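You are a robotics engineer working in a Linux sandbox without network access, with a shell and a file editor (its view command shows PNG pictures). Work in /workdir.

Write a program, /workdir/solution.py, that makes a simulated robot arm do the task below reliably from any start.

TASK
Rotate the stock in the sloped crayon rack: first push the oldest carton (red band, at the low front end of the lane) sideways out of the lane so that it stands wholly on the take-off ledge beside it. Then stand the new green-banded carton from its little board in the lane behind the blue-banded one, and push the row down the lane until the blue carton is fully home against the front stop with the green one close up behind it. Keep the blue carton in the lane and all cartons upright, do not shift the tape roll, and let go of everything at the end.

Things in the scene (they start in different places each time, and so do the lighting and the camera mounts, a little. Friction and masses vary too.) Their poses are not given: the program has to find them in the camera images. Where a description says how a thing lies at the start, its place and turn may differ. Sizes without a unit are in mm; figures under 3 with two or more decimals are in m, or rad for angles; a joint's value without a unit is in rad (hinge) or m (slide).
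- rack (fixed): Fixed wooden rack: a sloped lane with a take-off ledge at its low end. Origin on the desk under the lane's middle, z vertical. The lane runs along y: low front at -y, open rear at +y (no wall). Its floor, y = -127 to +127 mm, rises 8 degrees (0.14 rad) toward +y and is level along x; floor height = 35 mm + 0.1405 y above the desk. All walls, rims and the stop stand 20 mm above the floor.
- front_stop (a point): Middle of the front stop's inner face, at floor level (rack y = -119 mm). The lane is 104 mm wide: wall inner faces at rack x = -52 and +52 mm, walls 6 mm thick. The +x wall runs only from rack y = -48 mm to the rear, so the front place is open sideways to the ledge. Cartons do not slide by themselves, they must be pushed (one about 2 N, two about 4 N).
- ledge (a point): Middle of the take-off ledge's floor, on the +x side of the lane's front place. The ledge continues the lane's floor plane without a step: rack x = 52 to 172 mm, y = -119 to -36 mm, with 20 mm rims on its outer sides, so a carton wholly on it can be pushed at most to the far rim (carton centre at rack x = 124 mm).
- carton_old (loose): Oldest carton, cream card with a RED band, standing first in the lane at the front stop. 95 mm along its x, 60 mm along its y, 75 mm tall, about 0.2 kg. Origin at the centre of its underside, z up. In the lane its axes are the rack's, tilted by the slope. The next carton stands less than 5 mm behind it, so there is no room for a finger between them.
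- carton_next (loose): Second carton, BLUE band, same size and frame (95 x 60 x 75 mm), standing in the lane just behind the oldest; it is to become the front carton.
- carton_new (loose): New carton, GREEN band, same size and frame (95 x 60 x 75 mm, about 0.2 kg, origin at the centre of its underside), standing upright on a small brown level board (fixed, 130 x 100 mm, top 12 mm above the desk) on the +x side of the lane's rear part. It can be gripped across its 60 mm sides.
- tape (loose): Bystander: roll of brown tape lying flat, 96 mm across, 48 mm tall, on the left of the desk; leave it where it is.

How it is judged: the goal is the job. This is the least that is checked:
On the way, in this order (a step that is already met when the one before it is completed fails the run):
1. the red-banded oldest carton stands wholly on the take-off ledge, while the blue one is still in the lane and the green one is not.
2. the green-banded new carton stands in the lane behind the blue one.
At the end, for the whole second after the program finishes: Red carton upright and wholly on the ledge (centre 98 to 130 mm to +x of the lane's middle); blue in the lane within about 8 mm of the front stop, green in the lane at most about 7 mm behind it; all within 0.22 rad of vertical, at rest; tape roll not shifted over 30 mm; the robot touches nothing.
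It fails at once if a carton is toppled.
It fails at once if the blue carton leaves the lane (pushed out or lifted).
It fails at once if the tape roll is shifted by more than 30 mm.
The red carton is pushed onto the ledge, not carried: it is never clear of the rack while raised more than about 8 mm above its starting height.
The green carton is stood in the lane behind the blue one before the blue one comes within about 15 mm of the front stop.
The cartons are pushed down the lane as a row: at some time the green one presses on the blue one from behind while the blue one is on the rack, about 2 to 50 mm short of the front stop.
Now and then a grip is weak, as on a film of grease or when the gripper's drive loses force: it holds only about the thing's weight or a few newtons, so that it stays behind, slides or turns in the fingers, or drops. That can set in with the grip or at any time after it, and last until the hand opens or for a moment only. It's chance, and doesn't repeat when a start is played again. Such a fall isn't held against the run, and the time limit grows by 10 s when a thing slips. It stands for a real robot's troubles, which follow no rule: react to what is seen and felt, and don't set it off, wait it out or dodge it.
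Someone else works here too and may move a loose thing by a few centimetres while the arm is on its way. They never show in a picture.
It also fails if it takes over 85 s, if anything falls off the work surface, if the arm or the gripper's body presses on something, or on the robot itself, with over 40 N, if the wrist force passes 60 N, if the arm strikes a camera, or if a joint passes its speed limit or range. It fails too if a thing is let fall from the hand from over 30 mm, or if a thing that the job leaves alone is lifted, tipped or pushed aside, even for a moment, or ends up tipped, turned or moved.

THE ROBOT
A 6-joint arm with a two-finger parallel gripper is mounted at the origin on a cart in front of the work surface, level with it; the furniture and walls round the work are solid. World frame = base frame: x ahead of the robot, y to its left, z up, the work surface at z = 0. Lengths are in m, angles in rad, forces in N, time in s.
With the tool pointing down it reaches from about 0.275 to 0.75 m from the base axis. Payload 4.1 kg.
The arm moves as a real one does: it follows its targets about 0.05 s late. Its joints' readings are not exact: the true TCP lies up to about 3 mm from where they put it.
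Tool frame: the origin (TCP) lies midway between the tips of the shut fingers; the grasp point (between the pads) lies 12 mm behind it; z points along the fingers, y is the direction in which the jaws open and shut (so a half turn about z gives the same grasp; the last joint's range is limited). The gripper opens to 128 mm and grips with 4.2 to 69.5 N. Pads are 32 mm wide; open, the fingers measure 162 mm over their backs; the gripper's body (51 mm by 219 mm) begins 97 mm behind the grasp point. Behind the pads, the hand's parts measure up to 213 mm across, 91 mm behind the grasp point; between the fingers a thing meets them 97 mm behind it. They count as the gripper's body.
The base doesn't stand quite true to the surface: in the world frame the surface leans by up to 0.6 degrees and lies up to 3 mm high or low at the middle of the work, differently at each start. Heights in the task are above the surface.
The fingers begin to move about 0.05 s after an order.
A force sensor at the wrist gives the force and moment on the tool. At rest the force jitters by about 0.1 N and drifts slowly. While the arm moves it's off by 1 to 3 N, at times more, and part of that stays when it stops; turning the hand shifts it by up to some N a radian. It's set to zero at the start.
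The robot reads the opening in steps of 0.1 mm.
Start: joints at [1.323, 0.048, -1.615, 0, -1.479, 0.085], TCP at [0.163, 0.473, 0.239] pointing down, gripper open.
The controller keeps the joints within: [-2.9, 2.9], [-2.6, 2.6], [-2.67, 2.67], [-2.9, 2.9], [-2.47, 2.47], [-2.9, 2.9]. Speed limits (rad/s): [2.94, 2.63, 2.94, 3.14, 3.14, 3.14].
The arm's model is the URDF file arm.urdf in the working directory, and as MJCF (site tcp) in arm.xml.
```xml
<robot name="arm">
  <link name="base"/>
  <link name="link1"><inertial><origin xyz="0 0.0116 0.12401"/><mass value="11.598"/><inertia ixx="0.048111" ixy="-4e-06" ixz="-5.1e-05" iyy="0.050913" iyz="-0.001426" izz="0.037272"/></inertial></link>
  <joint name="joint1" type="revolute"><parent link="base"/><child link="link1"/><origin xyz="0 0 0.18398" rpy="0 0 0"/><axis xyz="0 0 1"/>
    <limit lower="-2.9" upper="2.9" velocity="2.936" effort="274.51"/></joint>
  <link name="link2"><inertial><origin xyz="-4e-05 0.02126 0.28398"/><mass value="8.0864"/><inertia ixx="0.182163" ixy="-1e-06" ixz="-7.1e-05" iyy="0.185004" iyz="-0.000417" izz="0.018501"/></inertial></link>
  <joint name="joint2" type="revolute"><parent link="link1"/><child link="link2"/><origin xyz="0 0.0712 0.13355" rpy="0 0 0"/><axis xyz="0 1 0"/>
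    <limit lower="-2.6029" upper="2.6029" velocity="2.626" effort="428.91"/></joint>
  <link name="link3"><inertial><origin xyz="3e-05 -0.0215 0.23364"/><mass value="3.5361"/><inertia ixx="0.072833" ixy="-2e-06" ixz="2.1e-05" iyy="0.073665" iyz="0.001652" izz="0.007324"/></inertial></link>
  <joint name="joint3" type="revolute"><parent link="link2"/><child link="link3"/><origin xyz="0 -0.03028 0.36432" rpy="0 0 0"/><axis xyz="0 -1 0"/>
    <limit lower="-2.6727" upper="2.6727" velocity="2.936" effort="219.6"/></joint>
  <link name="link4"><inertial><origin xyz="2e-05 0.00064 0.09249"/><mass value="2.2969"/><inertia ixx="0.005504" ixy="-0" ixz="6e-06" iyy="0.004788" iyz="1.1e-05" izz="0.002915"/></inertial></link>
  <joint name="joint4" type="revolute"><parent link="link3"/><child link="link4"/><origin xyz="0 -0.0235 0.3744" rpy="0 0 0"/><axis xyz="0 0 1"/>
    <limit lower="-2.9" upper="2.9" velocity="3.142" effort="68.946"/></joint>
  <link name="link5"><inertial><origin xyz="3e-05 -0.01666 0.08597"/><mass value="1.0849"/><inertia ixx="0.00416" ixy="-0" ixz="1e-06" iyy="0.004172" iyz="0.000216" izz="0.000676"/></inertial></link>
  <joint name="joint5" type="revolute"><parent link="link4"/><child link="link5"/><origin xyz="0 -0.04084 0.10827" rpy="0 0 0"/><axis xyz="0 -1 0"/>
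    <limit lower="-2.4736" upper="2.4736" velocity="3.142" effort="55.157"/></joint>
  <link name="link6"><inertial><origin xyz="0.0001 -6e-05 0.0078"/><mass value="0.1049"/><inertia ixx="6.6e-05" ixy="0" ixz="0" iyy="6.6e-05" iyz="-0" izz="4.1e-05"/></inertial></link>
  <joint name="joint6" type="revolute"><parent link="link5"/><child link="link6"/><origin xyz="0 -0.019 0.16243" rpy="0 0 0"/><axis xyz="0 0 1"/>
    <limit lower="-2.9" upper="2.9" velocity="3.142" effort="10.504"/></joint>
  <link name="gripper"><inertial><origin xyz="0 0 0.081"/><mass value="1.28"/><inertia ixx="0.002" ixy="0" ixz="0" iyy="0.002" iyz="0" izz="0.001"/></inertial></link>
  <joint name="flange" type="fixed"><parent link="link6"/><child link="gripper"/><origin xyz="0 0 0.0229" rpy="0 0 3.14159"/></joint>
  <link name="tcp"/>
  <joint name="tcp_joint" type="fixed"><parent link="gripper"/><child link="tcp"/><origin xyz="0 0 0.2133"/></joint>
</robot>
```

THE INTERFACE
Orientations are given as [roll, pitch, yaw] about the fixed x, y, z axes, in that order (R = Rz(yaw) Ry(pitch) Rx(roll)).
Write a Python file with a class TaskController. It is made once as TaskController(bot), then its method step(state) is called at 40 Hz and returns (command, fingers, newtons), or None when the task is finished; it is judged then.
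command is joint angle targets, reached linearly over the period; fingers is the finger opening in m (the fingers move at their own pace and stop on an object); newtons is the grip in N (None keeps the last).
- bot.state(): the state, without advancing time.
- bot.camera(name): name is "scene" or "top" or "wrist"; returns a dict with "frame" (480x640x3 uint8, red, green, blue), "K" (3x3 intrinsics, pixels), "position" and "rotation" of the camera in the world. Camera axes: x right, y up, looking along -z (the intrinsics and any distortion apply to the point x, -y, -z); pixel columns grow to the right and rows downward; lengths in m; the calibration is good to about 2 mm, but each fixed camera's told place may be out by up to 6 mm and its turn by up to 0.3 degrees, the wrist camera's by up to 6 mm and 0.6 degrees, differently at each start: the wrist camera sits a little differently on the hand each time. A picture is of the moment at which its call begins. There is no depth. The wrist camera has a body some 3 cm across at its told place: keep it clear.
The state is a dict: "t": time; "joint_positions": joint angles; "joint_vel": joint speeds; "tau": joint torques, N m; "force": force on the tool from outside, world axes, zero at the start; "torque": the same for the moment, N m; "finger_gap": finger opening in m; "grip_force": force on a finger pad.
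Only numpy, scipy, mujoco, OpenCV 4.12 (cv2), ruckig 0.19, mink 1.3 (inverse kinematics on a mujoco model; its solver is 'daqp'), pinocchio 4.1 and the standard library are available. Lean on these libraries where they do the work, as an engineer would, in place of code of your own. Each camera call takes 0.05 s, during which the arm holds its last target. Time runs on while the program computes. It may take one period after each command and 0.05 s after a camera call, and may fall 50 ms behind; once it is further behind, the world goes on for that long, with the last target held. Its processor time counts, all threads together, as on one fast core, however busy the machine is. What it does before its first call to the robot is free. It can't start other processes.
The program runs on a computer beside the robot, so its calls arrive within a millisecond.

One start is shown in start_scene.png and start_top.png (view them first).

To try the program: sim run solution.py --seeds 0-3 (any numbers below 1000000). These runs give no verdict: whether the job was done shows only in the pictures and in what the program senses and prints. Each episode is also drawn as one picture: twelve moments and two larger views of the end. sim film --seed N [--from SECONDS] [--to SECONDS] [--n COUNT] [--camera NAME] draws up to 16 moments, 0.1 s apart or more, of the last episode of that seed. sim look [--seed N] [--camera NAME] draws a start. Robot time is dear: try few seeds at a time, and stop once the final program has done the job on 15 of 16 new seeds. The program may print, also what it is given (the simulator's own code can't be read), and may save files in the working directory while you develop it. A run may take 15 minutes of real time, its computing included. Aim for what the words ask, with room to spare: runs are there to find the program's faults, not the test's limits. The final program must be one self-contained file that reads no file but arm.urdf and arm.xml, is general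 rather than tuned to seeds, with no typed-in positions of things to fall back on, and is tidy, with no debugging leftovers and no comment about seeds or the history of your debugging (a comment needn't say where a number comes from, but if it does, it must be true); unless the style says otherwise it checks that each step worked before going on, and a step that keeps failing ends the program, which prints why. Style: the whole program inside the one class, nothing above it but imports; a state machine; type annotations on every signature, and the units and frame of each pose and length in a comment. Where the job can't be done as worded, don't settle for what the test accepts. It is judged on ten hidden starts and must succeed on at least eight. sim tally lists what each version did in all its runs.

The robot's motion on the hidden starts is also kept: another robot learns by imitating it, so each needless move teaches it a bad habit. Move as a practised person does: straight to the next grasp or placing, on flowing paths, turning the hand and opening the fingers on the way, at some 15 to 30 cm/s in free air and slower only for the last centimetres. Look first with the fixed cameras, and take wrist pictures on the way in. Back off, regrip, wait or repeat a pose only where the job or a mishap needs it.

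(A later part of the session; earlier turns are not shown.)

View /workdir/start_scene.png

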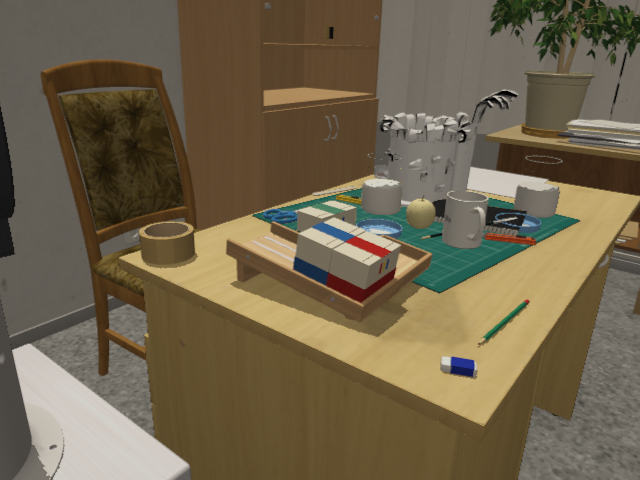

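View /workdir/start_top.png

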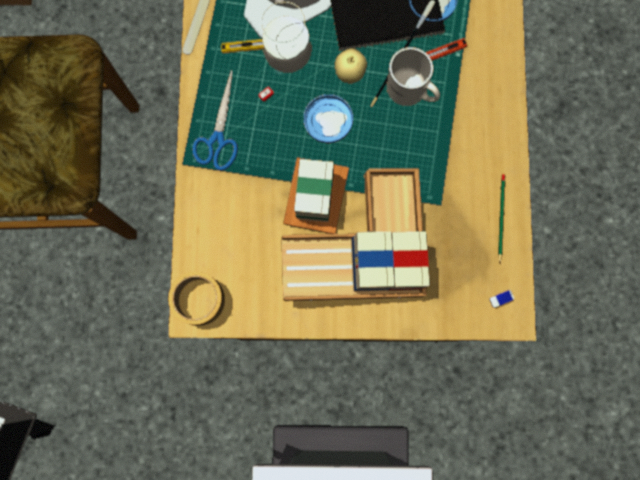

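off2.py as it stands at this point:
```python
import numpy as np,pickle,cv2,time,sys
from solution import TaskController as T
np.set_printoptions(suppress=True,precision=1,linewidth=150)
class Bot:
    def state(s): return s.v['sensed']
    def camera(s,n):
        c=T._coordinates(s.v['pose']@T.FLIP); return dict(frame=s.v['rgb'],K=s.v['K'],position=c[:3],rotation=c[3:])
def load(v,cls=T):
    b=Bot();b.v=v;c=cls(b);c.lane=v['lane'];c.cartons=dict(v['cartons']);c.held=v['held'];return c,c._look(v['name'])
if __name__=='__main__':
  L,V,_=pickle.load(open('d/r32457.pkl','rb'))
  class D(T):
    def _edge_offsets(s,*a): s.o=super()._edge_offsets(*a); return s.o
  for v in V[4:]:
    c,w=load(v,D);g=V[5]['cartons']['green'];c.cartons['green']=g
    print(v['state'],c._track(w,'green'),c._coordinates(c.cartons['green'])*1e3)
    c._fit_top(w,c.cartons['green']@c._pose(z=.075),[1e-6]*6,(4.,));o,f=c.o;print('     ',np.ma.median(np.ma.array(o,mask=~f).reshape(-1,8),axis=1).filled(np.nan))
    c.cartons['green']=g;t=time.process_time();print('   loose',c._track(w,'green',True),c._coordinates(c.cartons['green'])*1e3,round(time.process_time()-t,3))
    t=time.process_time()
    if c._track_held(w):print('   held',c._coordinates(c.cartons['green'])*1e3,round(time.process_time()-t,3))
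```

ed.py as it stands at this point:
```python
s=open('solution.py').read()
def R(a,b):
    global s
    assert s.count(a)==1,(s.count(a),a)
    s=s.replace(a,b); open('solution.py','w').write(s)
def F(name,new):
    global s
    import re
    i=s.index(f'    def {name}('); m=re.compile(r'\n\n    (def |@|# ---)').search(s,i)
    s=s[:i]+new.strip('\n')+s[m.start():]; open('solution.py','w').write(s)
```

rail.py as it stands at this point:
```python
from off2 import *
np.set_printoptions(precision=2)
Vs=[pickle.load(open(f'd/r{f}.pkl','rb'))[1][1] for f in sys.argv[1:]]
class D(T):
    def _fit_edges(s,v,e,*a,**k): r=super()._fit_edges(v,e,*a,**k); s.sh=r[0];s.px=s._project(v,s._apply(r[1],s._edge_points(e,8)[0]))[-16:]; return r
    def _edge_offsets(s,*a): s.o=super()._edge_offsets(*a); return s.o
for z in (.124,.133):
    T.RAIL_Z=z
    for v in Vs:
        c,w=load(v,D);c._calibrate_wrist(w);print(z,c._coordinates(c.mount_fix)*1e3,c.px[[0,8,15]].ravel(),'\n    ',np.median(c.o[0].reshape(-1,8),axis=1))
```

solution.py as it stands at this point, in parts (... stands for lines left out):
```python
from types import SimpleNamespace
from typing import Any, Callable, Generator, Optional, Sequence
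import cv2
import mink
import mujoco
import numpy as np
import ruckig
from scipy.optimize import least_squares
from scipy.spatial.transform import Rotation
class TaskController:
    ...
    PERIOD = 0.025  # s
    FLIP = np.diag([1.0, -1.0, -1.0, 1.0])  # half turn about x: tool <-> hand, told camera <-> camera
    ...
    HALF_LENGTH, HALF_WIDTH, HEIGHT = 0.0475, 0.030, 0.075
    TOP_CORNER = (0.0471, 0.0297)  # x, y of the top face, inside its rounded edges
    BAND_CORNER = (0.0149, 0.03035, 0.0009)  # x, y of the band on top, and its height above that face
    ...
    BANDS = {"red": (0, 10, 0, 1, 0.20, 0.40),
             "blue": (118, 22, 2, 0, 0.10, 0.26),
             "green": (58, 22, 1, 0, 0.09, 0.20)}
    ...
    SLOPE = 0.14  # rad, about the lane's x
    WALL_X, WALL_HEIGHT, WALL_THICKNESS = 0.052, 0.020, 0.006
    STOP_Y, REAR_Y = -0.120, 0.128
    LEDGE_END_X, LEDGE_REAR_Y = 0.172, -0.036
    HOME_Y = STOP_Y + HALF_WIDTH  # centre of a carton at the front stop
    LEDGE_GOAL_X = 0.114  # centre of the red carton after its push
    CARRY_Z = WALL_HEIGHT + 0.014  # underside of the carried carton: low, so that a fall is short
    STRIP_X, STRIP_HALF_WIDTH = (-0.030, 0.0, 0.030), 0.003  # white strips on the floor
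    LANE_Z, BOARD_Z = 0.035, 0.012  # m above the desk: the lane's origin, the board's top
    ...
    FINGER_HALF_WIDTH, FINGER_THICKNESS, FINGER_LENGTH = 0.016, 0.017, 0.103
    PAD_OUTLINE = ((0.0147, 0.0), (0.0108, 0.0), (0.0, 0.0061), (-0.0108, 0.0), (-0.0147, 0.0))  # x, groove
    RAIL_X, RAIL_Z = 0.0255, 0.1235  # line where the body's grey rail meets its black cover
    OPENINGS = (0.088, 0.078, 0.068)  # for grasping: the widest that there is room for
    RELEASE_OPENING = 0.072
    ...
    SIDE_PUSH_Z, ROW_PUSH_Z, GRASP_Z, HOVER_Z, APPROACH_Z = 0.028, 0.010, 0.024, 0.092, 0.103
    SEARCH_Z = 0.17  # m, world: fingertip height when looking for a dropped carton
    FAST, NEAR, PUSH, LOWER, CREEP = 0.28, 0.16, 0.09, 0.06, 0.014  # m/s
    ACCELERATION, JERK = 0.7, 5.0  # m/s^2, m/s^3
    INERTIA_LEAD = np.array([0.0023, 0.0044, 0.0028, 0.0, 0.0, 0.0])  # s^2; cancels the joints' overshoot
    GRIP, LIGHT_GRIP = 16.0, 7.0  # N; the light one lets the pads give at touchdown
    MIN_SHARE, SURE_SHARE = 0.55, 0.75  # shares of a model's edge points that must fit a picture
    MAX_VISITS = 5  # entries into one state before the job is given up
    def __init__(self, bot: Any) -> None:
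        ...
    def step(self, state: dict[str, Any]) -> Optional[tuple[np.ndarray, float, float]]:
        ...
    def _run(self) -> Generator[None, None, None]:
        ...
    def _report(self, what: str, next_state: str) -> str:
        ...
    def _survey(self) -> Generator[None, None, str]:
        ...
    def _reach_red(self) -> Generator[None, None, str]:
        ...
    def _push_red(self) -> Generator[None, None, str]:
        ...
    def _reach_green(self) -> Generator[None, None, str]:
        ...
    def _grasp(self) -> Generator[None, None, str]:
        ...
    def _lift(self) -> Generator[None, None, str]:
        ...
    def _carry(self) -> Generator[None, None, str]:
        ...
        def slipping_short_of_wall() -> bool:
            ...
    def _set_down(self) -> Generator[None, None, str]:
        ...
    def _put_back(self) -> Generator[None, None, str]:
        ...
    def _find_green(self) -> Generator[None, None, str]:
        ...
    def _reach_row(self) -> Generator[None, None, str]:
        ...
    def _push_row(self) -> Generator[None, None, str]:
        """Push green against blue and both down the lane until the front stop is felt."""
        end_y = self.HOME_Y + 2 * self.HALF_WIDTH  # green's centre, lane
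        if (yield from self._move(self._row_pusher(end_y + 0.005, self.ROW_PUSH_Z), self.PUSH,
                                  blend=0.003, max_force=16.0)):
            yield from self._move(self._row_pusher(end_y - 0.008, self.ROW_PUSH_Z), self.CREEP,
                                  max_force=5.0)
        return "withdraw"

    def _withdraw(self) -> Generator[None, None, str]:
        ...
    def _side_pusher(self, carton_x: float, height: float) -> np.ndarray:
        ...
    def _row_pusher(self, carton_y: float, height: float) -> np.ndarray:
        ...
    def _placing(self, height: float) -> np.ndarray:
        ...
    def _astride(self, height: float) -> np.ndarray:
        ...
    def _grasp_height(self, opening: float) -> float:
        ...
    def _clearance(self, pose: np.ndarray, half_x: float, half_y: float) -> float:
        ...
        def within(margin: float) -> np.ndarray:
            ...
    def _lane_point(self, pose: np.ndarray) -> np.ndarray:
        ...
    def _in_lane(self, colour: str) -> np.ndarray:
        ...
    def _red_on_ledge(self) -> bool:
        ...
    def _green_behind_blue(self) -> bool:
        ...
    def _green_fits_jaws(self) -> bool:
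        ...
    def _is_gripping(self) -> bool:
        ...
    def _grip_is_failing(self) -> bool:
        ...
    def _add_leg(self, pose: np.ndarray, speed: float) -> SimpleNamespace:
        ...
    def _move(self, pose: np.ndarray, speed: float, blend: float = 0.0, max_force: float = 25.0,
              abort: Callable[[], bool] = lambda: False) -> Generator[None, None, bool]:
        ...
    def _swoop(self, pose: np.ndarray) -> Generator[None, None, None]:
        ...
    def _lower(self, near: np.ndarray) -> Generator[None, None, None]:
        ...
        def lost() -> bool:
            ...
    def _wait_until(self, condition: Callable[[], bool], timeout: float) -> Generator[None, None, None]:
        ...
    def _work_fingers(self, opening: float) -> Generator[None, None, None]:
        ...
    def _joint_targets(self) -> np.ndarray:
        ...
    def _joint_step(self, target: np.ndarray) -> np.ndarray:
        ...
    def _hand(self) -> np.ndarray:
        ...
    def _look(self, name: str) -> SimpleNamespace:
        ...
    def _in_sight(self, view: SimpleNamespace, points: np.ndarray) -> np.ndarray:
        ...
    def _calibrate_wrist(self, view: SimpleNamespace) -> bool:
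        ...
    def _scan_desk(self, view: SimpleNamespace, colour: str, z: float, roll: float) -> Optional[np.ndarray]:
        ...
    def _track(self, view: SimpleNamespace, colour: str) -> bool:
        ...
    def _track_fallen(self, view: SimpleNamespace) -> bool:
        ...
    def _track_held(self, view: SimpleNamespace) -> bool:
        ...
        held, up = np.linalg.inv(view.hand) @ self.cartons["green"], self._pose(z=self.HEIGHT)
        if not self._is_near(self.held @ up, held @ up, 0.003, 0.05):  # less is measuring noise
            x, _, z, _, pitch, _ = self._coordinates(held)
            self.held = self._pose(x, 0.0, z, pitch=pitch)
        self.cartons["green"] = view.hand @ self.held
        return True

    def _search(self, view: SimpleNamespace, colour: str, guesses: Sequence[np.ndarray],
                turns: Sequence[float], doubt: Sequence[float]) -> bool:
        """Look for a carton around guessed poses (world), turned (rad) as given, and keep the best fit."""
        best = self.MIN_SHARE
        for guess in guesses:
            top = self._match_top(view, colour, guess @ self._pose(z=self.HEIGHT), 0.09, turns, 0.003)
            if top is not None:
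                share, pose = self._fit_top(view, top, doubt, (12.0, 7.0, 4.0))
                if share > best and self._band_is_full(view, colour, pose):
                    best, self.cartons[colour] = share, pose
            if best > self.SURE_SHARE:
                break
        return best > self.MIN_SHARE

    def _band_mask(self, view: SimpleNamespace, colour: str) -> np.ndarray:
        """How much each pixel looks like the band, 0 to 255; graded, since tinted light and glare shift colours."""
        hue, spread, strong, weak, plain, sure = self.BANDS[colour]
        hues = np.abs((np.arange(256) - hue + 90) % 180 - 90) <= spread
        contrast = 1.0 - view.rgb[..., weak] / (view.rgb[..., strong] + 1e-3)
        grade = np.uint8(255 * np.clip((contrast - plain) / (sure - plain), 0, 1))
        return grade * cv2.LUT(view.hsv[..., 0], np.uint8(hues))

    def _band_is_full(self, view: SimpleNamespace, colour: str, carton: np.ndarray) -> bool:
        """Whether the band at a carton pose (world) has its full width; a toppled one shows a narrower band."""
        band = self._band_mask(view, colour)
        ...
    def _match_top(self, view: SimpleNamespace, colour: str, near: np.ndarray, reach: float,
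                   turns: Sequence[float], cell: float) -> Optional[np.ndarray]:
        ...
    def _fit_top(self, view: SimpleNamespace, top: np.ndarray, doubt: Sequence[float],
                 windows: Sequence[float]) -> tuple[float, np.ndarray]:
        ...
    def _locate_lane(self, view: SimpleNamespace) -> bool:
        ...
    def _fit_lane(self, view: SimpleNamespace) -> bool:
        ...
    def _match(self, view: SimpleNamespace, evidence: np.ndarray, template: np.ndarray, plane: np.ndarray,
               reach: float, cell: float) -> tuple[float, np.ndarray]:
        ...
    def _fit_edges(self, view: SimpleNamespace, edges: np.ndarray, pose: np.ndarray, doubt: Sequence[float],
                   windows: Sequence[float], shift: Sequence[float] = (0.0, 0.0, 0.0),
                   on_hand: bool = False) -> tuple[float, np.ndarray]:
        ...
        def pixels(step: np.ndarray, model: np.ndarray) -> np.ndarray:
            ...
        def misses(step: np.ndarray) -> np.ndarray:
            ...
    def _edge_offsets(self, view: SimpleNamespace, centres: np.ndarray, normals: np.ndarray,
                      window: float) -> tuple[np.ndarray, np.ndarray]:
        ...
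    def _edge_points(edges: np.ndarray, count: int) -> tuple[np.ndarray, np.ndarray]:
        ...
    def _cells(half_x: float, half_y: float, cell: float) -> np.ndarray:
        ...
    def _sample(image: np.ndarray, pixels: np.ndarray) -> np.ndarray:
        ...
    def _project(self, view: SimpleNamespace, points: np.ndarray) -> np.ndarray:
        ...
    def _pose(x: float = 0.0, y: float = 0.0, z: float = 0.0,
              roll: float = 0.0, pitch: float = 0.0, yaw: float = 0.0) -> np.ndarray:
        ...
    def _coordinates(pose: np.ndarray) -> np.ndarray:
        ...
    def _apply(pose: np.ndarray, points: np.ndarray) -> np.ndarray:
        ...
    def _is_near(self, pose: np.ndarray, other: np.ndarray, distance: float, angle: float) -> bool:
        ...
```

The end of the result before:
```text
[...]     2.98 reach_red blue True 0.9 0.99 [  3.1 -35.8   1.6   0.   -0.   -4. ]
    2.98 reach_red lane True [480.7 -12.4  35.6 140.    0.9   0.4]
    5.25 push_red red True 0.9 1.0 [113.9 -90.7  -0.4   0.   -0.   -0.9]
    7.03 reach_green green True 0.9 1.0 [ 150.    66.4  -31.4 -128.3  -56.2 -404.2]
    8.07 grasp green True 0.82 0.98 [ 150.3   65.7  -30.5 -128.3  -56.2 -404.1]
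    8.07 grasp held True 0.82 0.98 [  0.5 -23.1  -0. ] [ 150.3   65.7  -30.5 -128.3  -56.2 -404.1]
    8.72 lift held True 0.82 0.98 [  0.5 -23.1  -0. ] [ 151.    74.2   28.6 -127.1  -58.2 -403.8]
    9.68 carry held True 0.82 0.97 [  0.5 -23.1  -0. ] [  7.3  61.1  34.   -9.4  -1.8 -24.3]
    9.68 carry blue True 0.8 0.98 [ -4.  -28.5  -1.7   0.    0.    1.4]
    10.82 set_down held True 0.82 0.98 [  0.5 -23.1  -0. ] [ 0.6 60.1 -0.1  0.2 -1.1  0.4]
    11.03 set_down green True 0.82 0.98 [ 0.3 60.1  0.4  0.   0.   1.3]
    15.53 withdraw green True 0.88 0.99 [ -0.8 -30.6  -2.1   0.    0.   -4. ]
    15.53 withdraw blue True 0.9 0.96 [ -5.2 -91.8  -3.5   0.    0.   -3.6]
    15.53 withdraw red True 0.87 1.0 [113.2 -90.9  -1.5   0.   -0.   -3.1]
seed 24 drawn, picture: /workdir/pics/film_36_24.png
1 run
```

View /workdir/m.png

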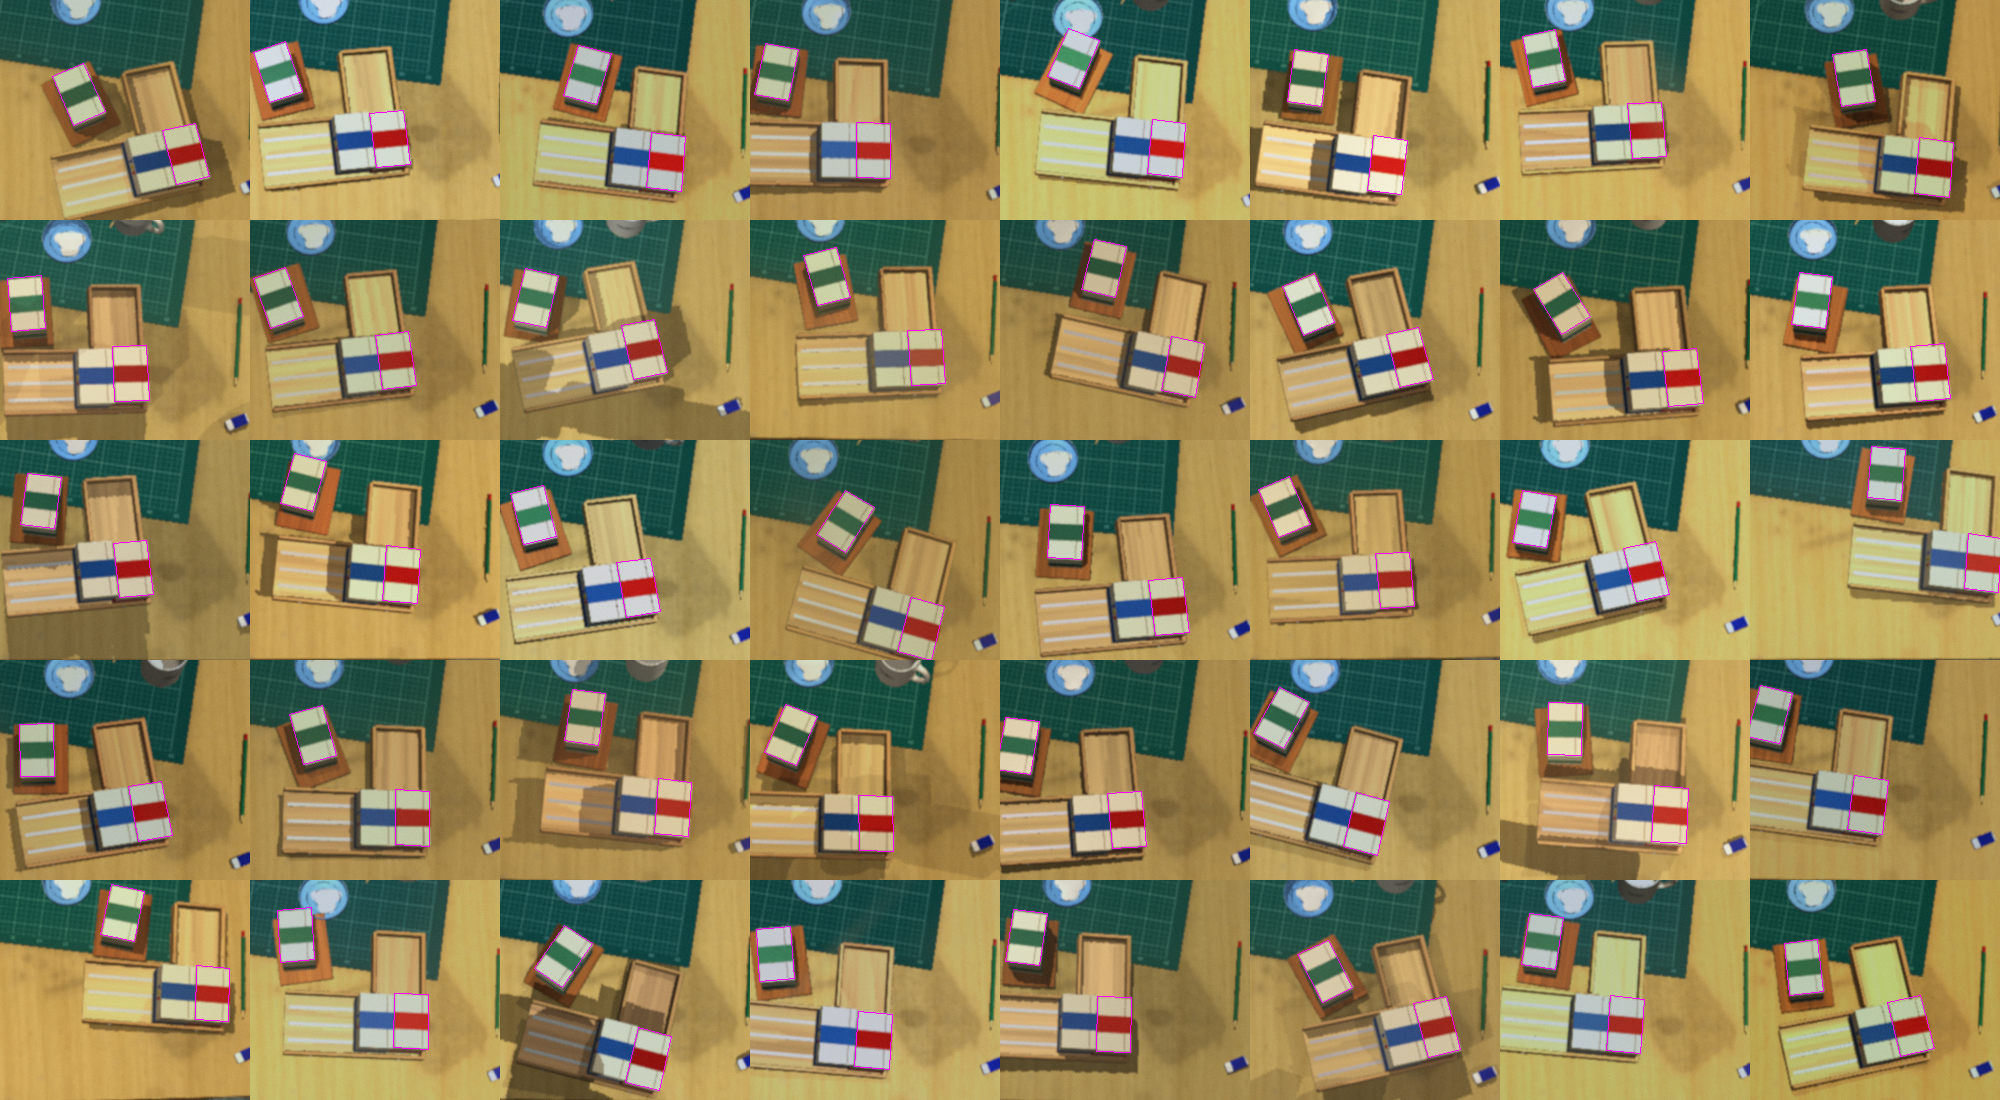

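```bash
cd /workdir; cat > gl.py <<'E'
from off2 import *
import collections
rng=np.random.default_rng(0);N=collections.Counter();Y,X=np.mgrid[:480,:640]
for f in [31843,30282,31443,31917]:
    L,V,_=pickle.load(open(f'd/r{f}.pkl','rb'))
    for v in V[2:]:
        st=v['state'];v=dict(v,cartons=dict(v['cartons']))
        if st=='withdraw': v['cartons'].update(green=v['lane']@T._pose(y=-.031),blue=v['lane']@T._pose(y=-.091))
        for k in dict(reach_red=['red','blue'],push_red=['red'],reach_green=['green'],grasp=['green'],lift=['held'],carry=['held','blue'],set_down=[],withdraw=['green','blue'])[st]:
            def go(v):
                c,w=load(v);ok=c._track_held(w) if k=='held' else c._track(w,k);return ok,c.cartons['green' if k=='held' else k][:3,3],c,w
            _,p,c,w=go(v);u=c._project(w,p+[0,0,.075])
            for i in range(6):
                m=u+rng.normal(0,45,2);a=(.42*np.exp(-((X-m[0])**2+(Y-m[1])**2)/2/90**2))[...,None]
                ok,q,*_=go(dict(v,rgb=np.uint8(v['rgb']*(1-a)+a*[[240,160,90],[230,220,220]][i%3==2])))
                N[st,k,'miss' if not ok else 'ok' if np.linalg.norm(p-q)<.002 else 'WRONG']+=1
for k in sorted(N):print(*k,N[k],end=' | ')
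print()
E
python3 gl.py; python3 - <<'E'
from ed import *
F('_search','''
    def _search(self, view: SimpleNamespace, colour: str, guesses: Sequence[np.ndarray],
                turns: Sequence[float], doubt: Sequence[float]) -> bool:
        """Look for a carton around guessed poses (world), turned (rad) as given, and keep the best fit."""
        best, up = self.MIN_SHARE, self._pose(z=self.HEIGHT)
        for guess in guesses:
            top = self._match_top(view, colour, guess @ up, 0.09, turns, 0.003)
            if top is not None:
                share, pose = self._fit_top(view, top, doubt, (12.0, 7.0, 4.0))
                if share > best and self._band_is_full(view, colour, pose):
                    best, self.cartons[colour] = share, pose
            if best > self.SURE_SHARE:
                return True

        # Glare can wash the colour out: edges alone will do if they fit well at the likeliest place.
        share, pose = self._fit_top(view, guesses[0] @ up, doubt, (20.0, 12.0, 7.0, 4.0))
        if share > self.SURE_SHARE:
            best, self.cartons[colour] = share, pose
        return best > self.MIN_SHARE
''')
R("""                                  max_force=5.0)
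        return "withdraw\"""","""                                  max_force=5.0)
        green_y = self._lane_point(self._hand())[1] - self.FINGER_THICKNESS - self.HALF_WIDTH  # m, lane
        blue_y = min(self._in_lane("blue")[1], green_y - 2 * self.HALF_WIDTH)  # m, lane
        self.cartons.update(green=self.lane @ self._pose(y=green_y), blue=self.lane @ self._pose(y=blue_y))
        return "withdraw\"""")
E
python3 gl.py; sed -n 1,420p solution.py; awk 'length>116{print FILENAME":"FNR}' solution.py
```

```text
carry blue miss 15 | carry blue ok 9 | carry held WRONG 1 | carry held miss 15 | carry held ok 8 | grasp green miss 14 | grasp green ok 10 | lift held miss 15 | lift held ok 9 | push_red red ok 24 | reach_green green miss 16 | reach_green green ok 14 | reach_red blue miss 8 | reach_red blue ok 16 | reach_red red ok 24 | withdraw blue miss 10 | withdraw blue ok 14 | withdraw green miss 13 | withdraw green ok 11 | 
carry blue ok 24 | carry held WRONG 1 | carry held ok 23 | grasp green ok 24 | lift held ok 24 | push_red red ok 24 | reach_green green miss 3 | reach_green green ok 27 | reach_red blue ok 24 | reach_red red ok 24 | withdraw blue ok 24 | withdraw green miss 3 | withdraw green ok 21 | 
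from types import SimpleNamespace
from typing import Any, Callable, Generator, Optional, Sequence

import cv2
import mink
import mujoco
import numpy as np
import ruckig
from scipy.optimize import least_squares
from scipy.spatial.transform import Rotation


class TaskController:
    """Rotates the stock in the sloped crayon rack.

    A state machine: each state is a generator that yields once per control
    period and returns the name of the next state.

    Lengths are in m, angles in rad, forces in N and times in s throughout.
    A pose is a 4x4 transform, in the world frame unless its comment names another.
      world:  the robot's base frame.
      lane:   origin on the middle of the lane's floor, x toward the ledge,
              y up the slope, z normal to the floor.
      carton: origin at the centre of the underside, x along the long side, z up.
      hand:   origin at the TCP, x toward the wrist camera, y along the jaws'
              travel, z from the fingertips toward the wrist.
      camera: x right, y down, z along the line of sight.
    """

    PERIOD = 0.025  # s
    FLIP = np.diag([1.0, -1.0, -1.0, 1.0])  # half turn about x: tool <-> hand, told camera <-> camera

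    # Carton, m, carton frame.
    HALF_LENGTH, HALF_WIDTH, HEIGHT = 0.0475, 0.030, 0.075
    TOP_CORNER = (0.0471, 0.0297)  # x, y of the top face, inside its rounded edges
    BAND_CORNER = (0.0149, 0.03035, 0.0009)  # x, y of the band on top, and its height above that face

    # Band colours: OpenCV hue and its spread; strong and weak RGB channel; the share by which
    # the weak channel falls short of the strong one on cream card (at most) and on a sure band.
    BANDS = {"red": (0, 10, 0, 1, 0.20, 0.40),
             "blue": (118, 22, 2, 0, 0.10, 0.26),
             "green": (58, 22, 1, 0, 0.09, 0.20)}

    # Rack, m, lane frame.
    SLOPE = 0.14  # rad, about the lane's x
    WALL_X, WALL_HEIGHT, WALL_THICKNESS = 0.052, 0.020, 0.006
    STOP_Y, REAR_Y = -0.120, 0.128
    LEDGE_END_X, LEDGE_REAR_Y = 0.172, -0.036
    HOME_Y = STOP_Y + HALF_WIDTH  # centre of a carton at the front stop
    LEDGE_GOAL_X = 0.114  # centre of the red carton after its push
    CARRY_Z = WALL_HEIGHT + 0.014  # underside of the carried carton: low, so that a fall is short
    STRIP_X, STRIP_HALF_WIDTH = (-0.030, 0.0, 0.030), 0.003  # white strips on the floor
    LANE_Z, BOARD_Z = 0.035, 0.012  # m above the desk: the lane's origin, the board's top

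    # Fingers, m, hand frame.
    FINGER_HALF_WIDTH, FINGER_THICKNESS, FINGER_LENGTH = 0.016, 0.017, 0.103
    PAD_OUTLINE = ((0.0147, 0.0), (0.0108, 0.0), (0.0, 0.0061), (-0.0108, 0.0), (-0.0147, 0.0))  # x, groove
    RAIL_X, RAIL_Z = 0.0255, 0.1235  # line where the body's grey rail meets its black cover
    OPENINGS = (0.088, 0.078, 0.068)  # for grasping: the widest that there is room for
    RELEASE_OPENING = 0.072

    # Fingertip heights, m, carton frame. Pushes are low so that nothing tips.
    SIDE_PUSH_Z, ROW_PUSH_Z, GRASP_Z, HOVER_Z, APPROACH_Z = 0.028, 0.010, 0.024, 0.092, 0.103
    SEARCH_Z = 0.17  # m, world: fingertip height when looking for a dropped carton

    FAST, NEAR, PUSH, LOWER, CREEP = 0.28, 0.16, 0.09, 0.06, 0.014  # m/s
    ACCELERATION, JERK = 0.7, 5.0  # m/s^2, m/s^3
    INERTIA_LEAD = np.array([0.0023, 0.0044, 0.0028, 0.0, 0.0, 0.0])  # s^2; cancels the joints' overshoot
    GRIP, LIGHT_GRIP = 16.0, 7.0  # N; the light one lets the pads give at touchdown
    MIN_SHARE, SURE_SHARE = 0.55, 0.75  # shares of a model's edge points that must fit a picture
    MAX_VISITS = 5  # entries into one state before the job is given up

    def __init__(self, bot: Any) -> None:
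        self.bot = bot
        cv2.setNumThreads(1)
        model = mujoco.MjModel.from_xml_path("arm.xml")
        self.arm = mink.Configuration(model)  # commanded joints
        self.sensed_arm = mink.Configuration(model)
        self.ik_task = mink.FrameTask("tcp", "site", position_cost=1.0, orientation_cost=0.3)
        self.ik_limits = [mink.ConfigurationLimit(model, min_distance_from_limits=0.03)]

        self.sensed = bot.state()
        self.arm.update(np.array(self.sensed["joint_positions"]))
        self.opening = float(self.sensed["finger_gap"])  # m, commanded
        self.grip = self.GRIP  # N, commanded
        self.goal = self._coordinates(self._hand())  # where the running legs end: world xyz, rpy
        self.legs: list[SimpleNamespace] = []

        self.mount_fix = np.eye(4)  # true wrist camera in the told wrist camera's frame
        self.lane = np.eye(4)  # world
        self.cartons: dict[str, np.ndarray] = {}  # world, as last seen
        self.held = np.eye(4)  # green carton in the hand frame

        self.states: dict[str, Callable[[], Generator[None, None, str]]] = {
            "survey": self._survey,
            "reach_red": self._reach_red,
            "push_red": self._push_red,
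            "reach_green": self._reach_green,
            "grasp": self._grasp,
            "lift": self._lift,
            "carry": self._carry,
            "set_down": self._set_down,
            "put_back": self._put_back,
            "find_green": self._find_green,
            "reach_row": self._reach_row,
            "push_row": self._push_row,
            "withdraw": self._withdraw,
        }
        self.state = "survey"
        self.machine = self._run()

    def step(self, state: dict[str, Any]) -> Optional[tuple[np.ndarray, float, float]]:
        self.sensed = state
        try:
            next(self.machine)
        except StopIteration:
            return None
        return self._joint_targets(), self.opening, self.grip

    # ------------------------------------------------------------ state machine

    def _run(self) -> Generator[None, None, None]:
        visits = dict.fromkeys(self.states, 0)
        while self.state in self.states:
            visits[self.state] += 1
            if visits[self.state] > self.MAX_VISITS:
                self.state = self._report(f"still failing after {self.MAX_VISITS} tries", "failed")
            else:
                self.state = yield from self.states[self.state]()
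        while self.legs:
            yield

    def _report(self, what: str, next_state: str) -> str:
        print(f"{self.sensed['t']:.1f} s, {self.state}: {what} -> {next_state}")
        return next_state

    def _survey(self) -> Generator[None, None, str]:
        """Find the cartons in the top picture and calibrate the wrist camera."""
        view = self._look("top")
        front_z = self.LANE_Z + np.sin(self.SLOPE) * self.HOME_Y  # m, world
        red = self._scan_desk(view, "red", front_z, self.SLOPE)
        green = self._scan_desk(view, "green", self.BOARD_Z, 0.0)
        yield
        if red is None or green is None:
            return self._report("the red or the green carton is not in sight", "survey")
        self.cartons = {"red": red, "green": green, "blue": red @ self._pose(y=2 * self.HALF_WIDTH)}
        self.lane = red @ self._pose(y=-self.HOME_Y)
        if not self._calibrate_wrist(self._look("wrist")):
            return self._report("the fingertips are not in the wrist picture", "survey")
        return "reach_red"

    def _reach_red(self) -> Generator[None, None, str]:
        """Bring the shut fingers over the red carton's near end and measure the rack from there."""
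        self.opening = 0.0
        yield from self._swoop(self._side_pusher(self._in_lane("red")[0] - 0.014, self.HOVER_Z))
        view = self._look("wrist")
        if not (self._track(view, "red") and self._track(view, "blue") and self._locate_lane(view)):
            return self._report("the lane and its cartons are not in sight", "reach_red")
        return "push_red"

    def _push_red(self) -> Generator[None, None, str]:
        """Reach in over the near wall and slide the red carton onto the ledge."""
        start = self._side_pusher(self._in_lane("red")[0] - 0.010, self.SIDE_PUSH_Z)
        if (yield from self._move(start, self.NEAR, blend=0.006, max_force=8.0)):
            yield from self._move(self._side_pusher(self.LEDGE_GOAL_X, self.SIDE_PUSH_Z),
                                  self.PUSH, max_force=14.0)
        pushed_x = self._lane_point(self._hand())[0] + self.FINGER_HALF_WIDTH + self.HALF_LENGTH  # m, lane
        self.cartons["red"] = self.lane @ self._pose(pushed_x, self._in_lane("red")[1])
        seen = self._track(self._look("wrist"), "red")
        yield from self._move(self._side_pusher(pushed_x - 0.008, self.HEIGHT + 0.040),
                              self.FAST, blend=0.034)
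        if not (seen and self._red_on_ledge()):
            return self._report("the red carton is not wholly on the ledge", "reach_red")
        return "reach_green"

    def _reach_green(self) -> Generator[None, None, str]:
        """Bring the open fingers over the green carton, following it if it was moved."""
        self.opening = self.OPENINGS[0]
        aim = self.cartons["green"]
        yield from self._swoop(self._astride(self.APPROACH_Z))
        if not self._track(self._look("wrist"), "green"):
            return self._report("the green carton is not in sight", "find_green")
        if not self._is_near(aim, self.cartons["green"], 0.018, 0.15):
            return self._report("the green carton has been moved", "reach_green")
        self._add_leg(self._astride(self.APPROACH_Z), self.FAST)
        return "grasp"

    def _grasp(self) -> Generator[None, None, str]:
        """Close the fingers low on the green carton, so that it has far to slide before it is lost."""
        self.opening, self.grip = min(self.OPENINGS, key=self._grasp_height), self.GRIP
        height = self._grasp_height(self.opening)  # m, carton z
        if height > self.HEIGHT - 0.012:
            return self._report("there is no room for the fingers beside the green carton", "failed")
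        if not (yield from self._move(self._astride(height), self.NEAR, blend=0.002, max_force=8.0)):
            yield from self._move(self._astride(self.APPROACH_Z), self.NEAR)
            return self._report("the fingers met something on the way down", "find_green")
        yield from self._work_fingers(0.0)
        view = self._look("wrist")
        self._track(view, "green")
        self.held = np.linalg.inv(view.hand) @ self.cartons["green"]
        if not self._track_held(view):
            return self._report("the fingers did not close on the carton", "find_green")
        return "lift"

    def _lift(self) -> Generator[None, None, str]:
        """Lift the carton just over the lane's wall and see that it came along."""
        gripped = self.held
        green = np.linalg.inv(self.lane) @ self.cartons["green"]  # lane frame
        lowest = green[2, 3] - np.abs(green[2, :2]) @ (self.HALF_LENGTH, self.HALF_WIDTH)  # m, lane z
        raised = self._pose(z=max(self.CARRY_Z - lowest, 0.015)) @ self._pose(*self.goal)  # world
        if not (yield from self._move(raised, self.NEAR, blend=0.008, abort=self._grip_is_failing)):
            return self._report("the grip gave way", "put_back")
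        if not (self._track_held(self._look("wrist")) and self._is_near(gripped, self.held, 0.005, 0.10)):
            return self._report("the carton slid in the fingers", "put_back")
        return "carry"

    def _carry(self) -> Generator[None, None, str]:
        """Carry the carton over its place in the lane and see how it sits in the fingers there."""
        def slipping_short_of_wall() -> bool:
            near_end = self._lane_point(self._hand())[0] - self.HALF_LENGTH  # m, lane x
            return self._grip_is_failing() and near_end > self.WALL_X + self.WALL_THICKNESS

        gripped = self.held
        if not (yield from self._move(self._placing(self.CARRY_Z), self.FAST, blend=0.005, max_force=10.0,
                                      abort=slipping_short_of_wall)):
            return self._report("the grip gave way or the carton met something", "put_back")
        view = self._look("wrist")
        if not self._track_held(view):
            return self._report("the carton slipped out of the fingers", "put_back")
        self._track(view, "blue")
        if not self._is_near(gripped, self.held, 0.005, 0.10):
            still_square = self._is_near(gripped, self.held, self.CARRY_Z, 0.10)
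            return self._report("the carton slid in the fingers", "set_down" if still_square else "put_back")
        return "set_down"

    def _set_down(self) -> Generator[None, None, str]:
        """Lower the carton until the floor is felt, let go, and see that it stands in the lane."""
        gripped = self.held
        yield from self._move(self._placing(max(self._in_lane("green")[2], 0.004)), self.LOWER,
                              blend=0.004, max_force=7.0)
        yield from self._lower(self._placing(0.004))
        if self._track_held(self._look("wrist")) and self._in_lane("green")[2] > 0.008:
            # The end that caught is tipped up, which tells which way the lane lies.
            tipped = self._coordinates(np.linalg.inv(gripped) @ self.held)[4]  # rad, about hand y
            self.lane = self.lane @ self._pose(x=0.003 * np.sign(tipped))
            return self._report("the carton caught on a wall", "lift")
        yield from self._work_fingers(self.RELEASE_OPENING)
        self.cartons["green"] = self.lane @ self._pose(*self._in_lane("green")[:2])
        if not (self._track(self._look("wrist"), "green") and self._green_behind_blue()):
            return self._report("the carton does not stand in the lane", "find_green")
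        return "reach_row"

    def _put_back(self) -> Generator[None, None, str]:
        """After a slip, lower what is still in the fingers until it rests, ready for a new grip."""
        if self._is_gripping():
            drop = self._clearance(self._hand() @ self.held, self.HALF_LENGTH, self.HALF_WIDTH)  # m, world z
            yield from self._lower(self._pose(z=-max(drop - 0.005, 0.0)) @ self._hand())
        self.cartons["green"] = self._hand() @ self.held
        return "find_green"

    def _find_green(self) -> Generator[None, None, str]:
        """Open the hand and find the green carton: from here, from higher up, or with the top camera."""
        beside_blue = abs(self._lane_point(self._hand())[0]) < self.WALL_X + self.FINGER_HALF_WIDTH
        yield from self._work_fingers(self.RELEASE_OPENING if beside_blue else self.OPENINGS[0])
        seen = self._track_fallen(self._look("wrist"))
        if seen and self._green_behind_blue():
            return "reach_row"
        if seen and self._green_fits_jaws():
            return "grasp"
        yield from self._move(self._pose(z=self.SEARCH_Z - self.goal[2]) @ self._pose(*self.goal),
                              self.FAST, blend=0.005 if seen else 0.02)
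        if not seen:
            self.cartons["green"] = self.lane @ self._pose(0.08, self._in_lane("green")[1], roll=-self.SLOPE)
            x, y, _, _, _, yaw = self._coordinates(self.cartons["green"])  # world, between lane and board
            yield from self._move(self._pose(x, y, self.SEARCH_Z, yaw=yaw), self.FAST, blend=0.005)
        if not (self._track_fallen(self._look("wrist")) or seen):
            aside = self.lane @ self._pose(-0.10, 0.30, 0.12)  # out of the top camera's way
            yield from self._move(aside, self.FAST)
            green = self._scan_desk(self._look("top"), "green", self.BOARD_Z, 0.0)
            if green is not None:
                self.cartons["green"] = green
                yield from self._move(green @ self._pose(z=self.SEARCH_Z - self.BOARD_Z), self.FAST)
            if green is None or not self._track_fallen(self._look("wrist")):
                return self._report("the green carton has toppled or is out of sight", "failed")
        return "reach_row" if self._green_behind_blue() else "reach_green"

    def _reach_row(self) -> Generator[None, None, str]:
        """Hop over the green carton, shutting the fingers on the way, and come down behind it."""
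        x, y, z = self._lane_point(self._hand())
        if z < self.HOVER_Z:
            yield from self._move(self.lane @ self._pose(x, y, self.HOVER_Z + 0.004), self.FAST, blend=0.016)
        self.opening = 0.0
        start_y = self._in_lane("green")[1] + 0.008  # lane
        yield from self._move(self._row_pusher(start_y, self.HOVER_Z), self.FAST, blend=0.012)
        yield from self._wait_until(lambda: self.sensed["finger_gap"] < 0.020, 1.5)
        if not (yield from self._move(self._row_pusher(start_y, self.ROW_PUSH_Z), self.NEAR,
                                      blend=0.006, max_force=8.0)):
            return self._report("the fingers met something on the way down", "withdraw")
        return "push_row"

    def _push_row(self) -> Generator[None, None, str]:
        """Push green against blue and both down the lane until the front stop is felt."""
        end_y = self.HOME_Y + 2 * self.HALF_WIDTH  # green's centre, lane
        if (yield from self._move(self._row_pusher(end_y + 0.005, self.ROW_PUSH_Z), self.PUSH,
                                  blend=0.003, max_force=16.0)):
            yield from self._move(self._row_pusher(end_y - 0.008, self.ROW_PUSH_Z), self.CREEP,
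                                  max_force=5.0)
        green_y = self._lane_point(self._hand())[1] - self.FINGER_THICKNESS - self.HALF_WIDTH  # m, lane
        blue_y = min(self._in_lane("blue")[1], green_y - 2 * self.HALF_WIDTH)  # m, lane
        self.cartons.update(green=self.lane @ self._pose(y=green_y), blue=self.lane @ self._pose(y=blue_y))
        return "withdraw"

    def _withdraw(self) -> Generator[None, None, str]:
        """Lift the hand clear and check the whole result."""
        x, y, _ = self._lane_point(self._hand())
        yield from self._move(self.lane @ self._pose(x, y + 0.010, self.HEIGHT + 0.045, -self.SLOPE / 2),
                              self.FAST)
        view = self._look("wrist")
        if not (self._track(view, "green") and self._track(view, "blue")):
            return self._report("the row is not in sight", "withdraw")
        self._track(view, "red")
        if not (self._red_on_ledge() and self._green_behind_blue()):
            return self._report("a carton has left its place", "failed")
        blue_y, green_y = self._in_lane("blue")[1], self._in_lane("green")[1]
        if blue_y - self.HOME_Y > 0.005 or green_y - blue_y - 2 * self.HALF_WIDTH > 0.004:
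            return self._report("the row is not home", "reach_row")
        return self._report("the stock is rotated", "done")

    # ------------------------------------------------------------ task geometry

    def _side_pusher(self, carton_x: float, height: float) -> np.ndarray:
        """Hand pose (world) touching the red carton centred at lane x, tips at lane z and leading."""
        x = carton_x - self.HALF_LENGTH - self.FINGER_HALF_WIDTH
        return self.lane @ self._pose(x, self._in_lane("red")[1], height, pitch=-0.03)

    def _row_pusher(self, carton_y: float, height: float) -> np.ndarray:
        """Hand pose (world) touching the green carton centred at lane y, tips at lane z and leading."""
        y = carton_y + self.HALF_WIDTH + self.FINGER_THICKNESS
        return self.lane @ self._pose(0.0, y, height, roll=-self.SLOPE / 2)

    def _placing(self, height: float) -> np.ndarray:
        """Hand pose (world) holding the carton at lane z, with room for a finger behind the blue one."""
        room = self.RELEASE_OPENING / 2 + self.FINGER_THICKNESS + 0.006  # m, lane y
        y = self._in_lane("blue")[1] + self.HALF_WIDTH + room
        return self.lane @ self._pose(0.0, y, height) @ np.linalg.inv(self.held)

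    def _astride(self, height: float) -> np.ndarray:
        """Hand pose (world) on a line through the green carton's centre, tips at a height (m, carton z).

        The hand follows only a third of a lean away from the robot, which would use up the arm's reach.
        """
        green, middle = self.cartons["green"], self.HEIGHT / 2
        lean = max(self._coordinates(green)[4], 0.0)  # rad
        return green @ self._pose(z=middle, pitch=-lean * 2 / 3) @ self._pose(z=height - middle)

    def _grasp_height(self, opening: float) -> float:
        """Fingertip height (m, carton z) at which fingers with this opening (m) clear all else."""
        clearance = self._clearance(self._astride(self.GRASP_Z), self.FINGER_HALF_WIDTH + 0.004,
                                    opening / 2 + self.FINGER_THICKNESS + 0.003)
        return self.GRASP_Z + max(0.006 - clearance, 0.0)

    def _clearance(self, pose: np.ndarray, half_x: float, half_y: float) -> float:
        """How far (m, world z) a rectangle (m) about a pose (world) may sink, the green carton aside."""
        grid = self._apply(pose, np.mgrid[-half_x:half_x:33j, -half_y:half_y:33j, 0:1].reshape(3, -1).T)
        x, y, z = self._apply(np.linalg.inv(self.lane), grid).T  # m, lane

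        def within(margin: float) -> np.ndarray:
            lane = (x < self.WALL_X + margin) & (y < self.REAR_Y)
            ledge = (x < self.LEDGE_END_X + margin) & (y < self.LEDGE_REAR_Y + margin)
            return (x > -self.WALL_X - margin) & (y > self.STOP_Y - margin) & (lane | ledge)

        top = np.where(within(0.0), 0.0, self.WALL_HEIGHT)  # m, lane z
        for at_x, at_y, _ in map(self._in_lane, ("red", "blue")):
            top[(np.abs(x - at_x) < self.HALF_LENGTH) & (np.abs(y - at_y) < self.HALF_WIDTH)] = self.HEIGHT
        return float(np.where(within(self.WALL_THICKNESS), z - top, grid[:, 2] - self.BOARD_Z).min())

    def _lane_point(self, pose: np.ndarray) -> np.ndarray:
        """Origin (m, lane frame) of a world pose."""
        return np.linalg.solve(self.lane, pose[:, 3])[:3]

    def _in_lane(self, colour: str) -> np.ndarray:
        """Origin (m, lane frame) of a carton as last seen."""
        return self._lane_point(self.cartons[colour])

    def _red_on_ledge(self) -> bool:
        return bool(self._in_lane("red")[0] > self.WALL_X + self.HALF_LENGTH + 0.004)

    def _green_behind_blue(self) -> bool:
        y = self._in_lane("green")[1]
        return bool(self._in_lane("blue")[1] < y < self.REAR_Y
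                    and self._is_near(self.lane @ self._pose(y=y), self.cartons["green"], 0.009, 0.15))

    def _green_fits_jaws(self) -> bool:
        """Whether the open fingers can go straight to their grasp without meeting the carton."""
        centre = self.cartons["green"] @ self._pose(z=self.HEIGHT / 2)  # world
        x, y, _, roll, _, yaw = self._coordinates(np.linalg.inv(self._hand()) @ centre)  # hand frame
        room = self.sensed["finger_gap"] / 2 - self.HALF_WIDTH - 0.001  # m, hand y
        return bool(abs(x) < 0.03 and abs(y) + self.HEIGHT / 2 * np.hypot(roll, yaw) < room)

    def _is_gripping(self) -> bool:
        return abs(self.sensed["finger_gap"] - 2 * self.HALF_WIDTH) < 0.006

    def _grip_is_failing(self) -> bool:
        return not self._is_gripping() or self.sensed["grip_force"] < 0.7 * self.grip

    # ------------------------------------------------------------ motion

    def _add_leg(self, pose: np.ndarray, speed: float) -> SimpleNamespace:
        """Start a straight jerk-limited leg to a hand pose (world). Legs that overlap add up to a curve."""
        goal = self._coordinates(pose)
        shift = goal - self.goal
        length = max(np.linalg.norm(shift[:3]), 0.22 * np.linalg.norm(shift[3:]), 1e-6)  # m; 0.22 m a rad
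        order = ruckig.InputParameter(1)
        order.target_position = [length]
        order.max_velocity, order.max_acceleration, order.max_jerk = [speed], [self.ACCELERATION], [self.JERK]
        profile = ruckig.Trajectory(1)
        ruckig.Ruckig(1).calculate(order, profile)
        leg = SimpleNamespace(shift=shift, length=length, left=length, profile=profile, time=0.0)
        self.legs.append(leg)
        self.goal = goal
```

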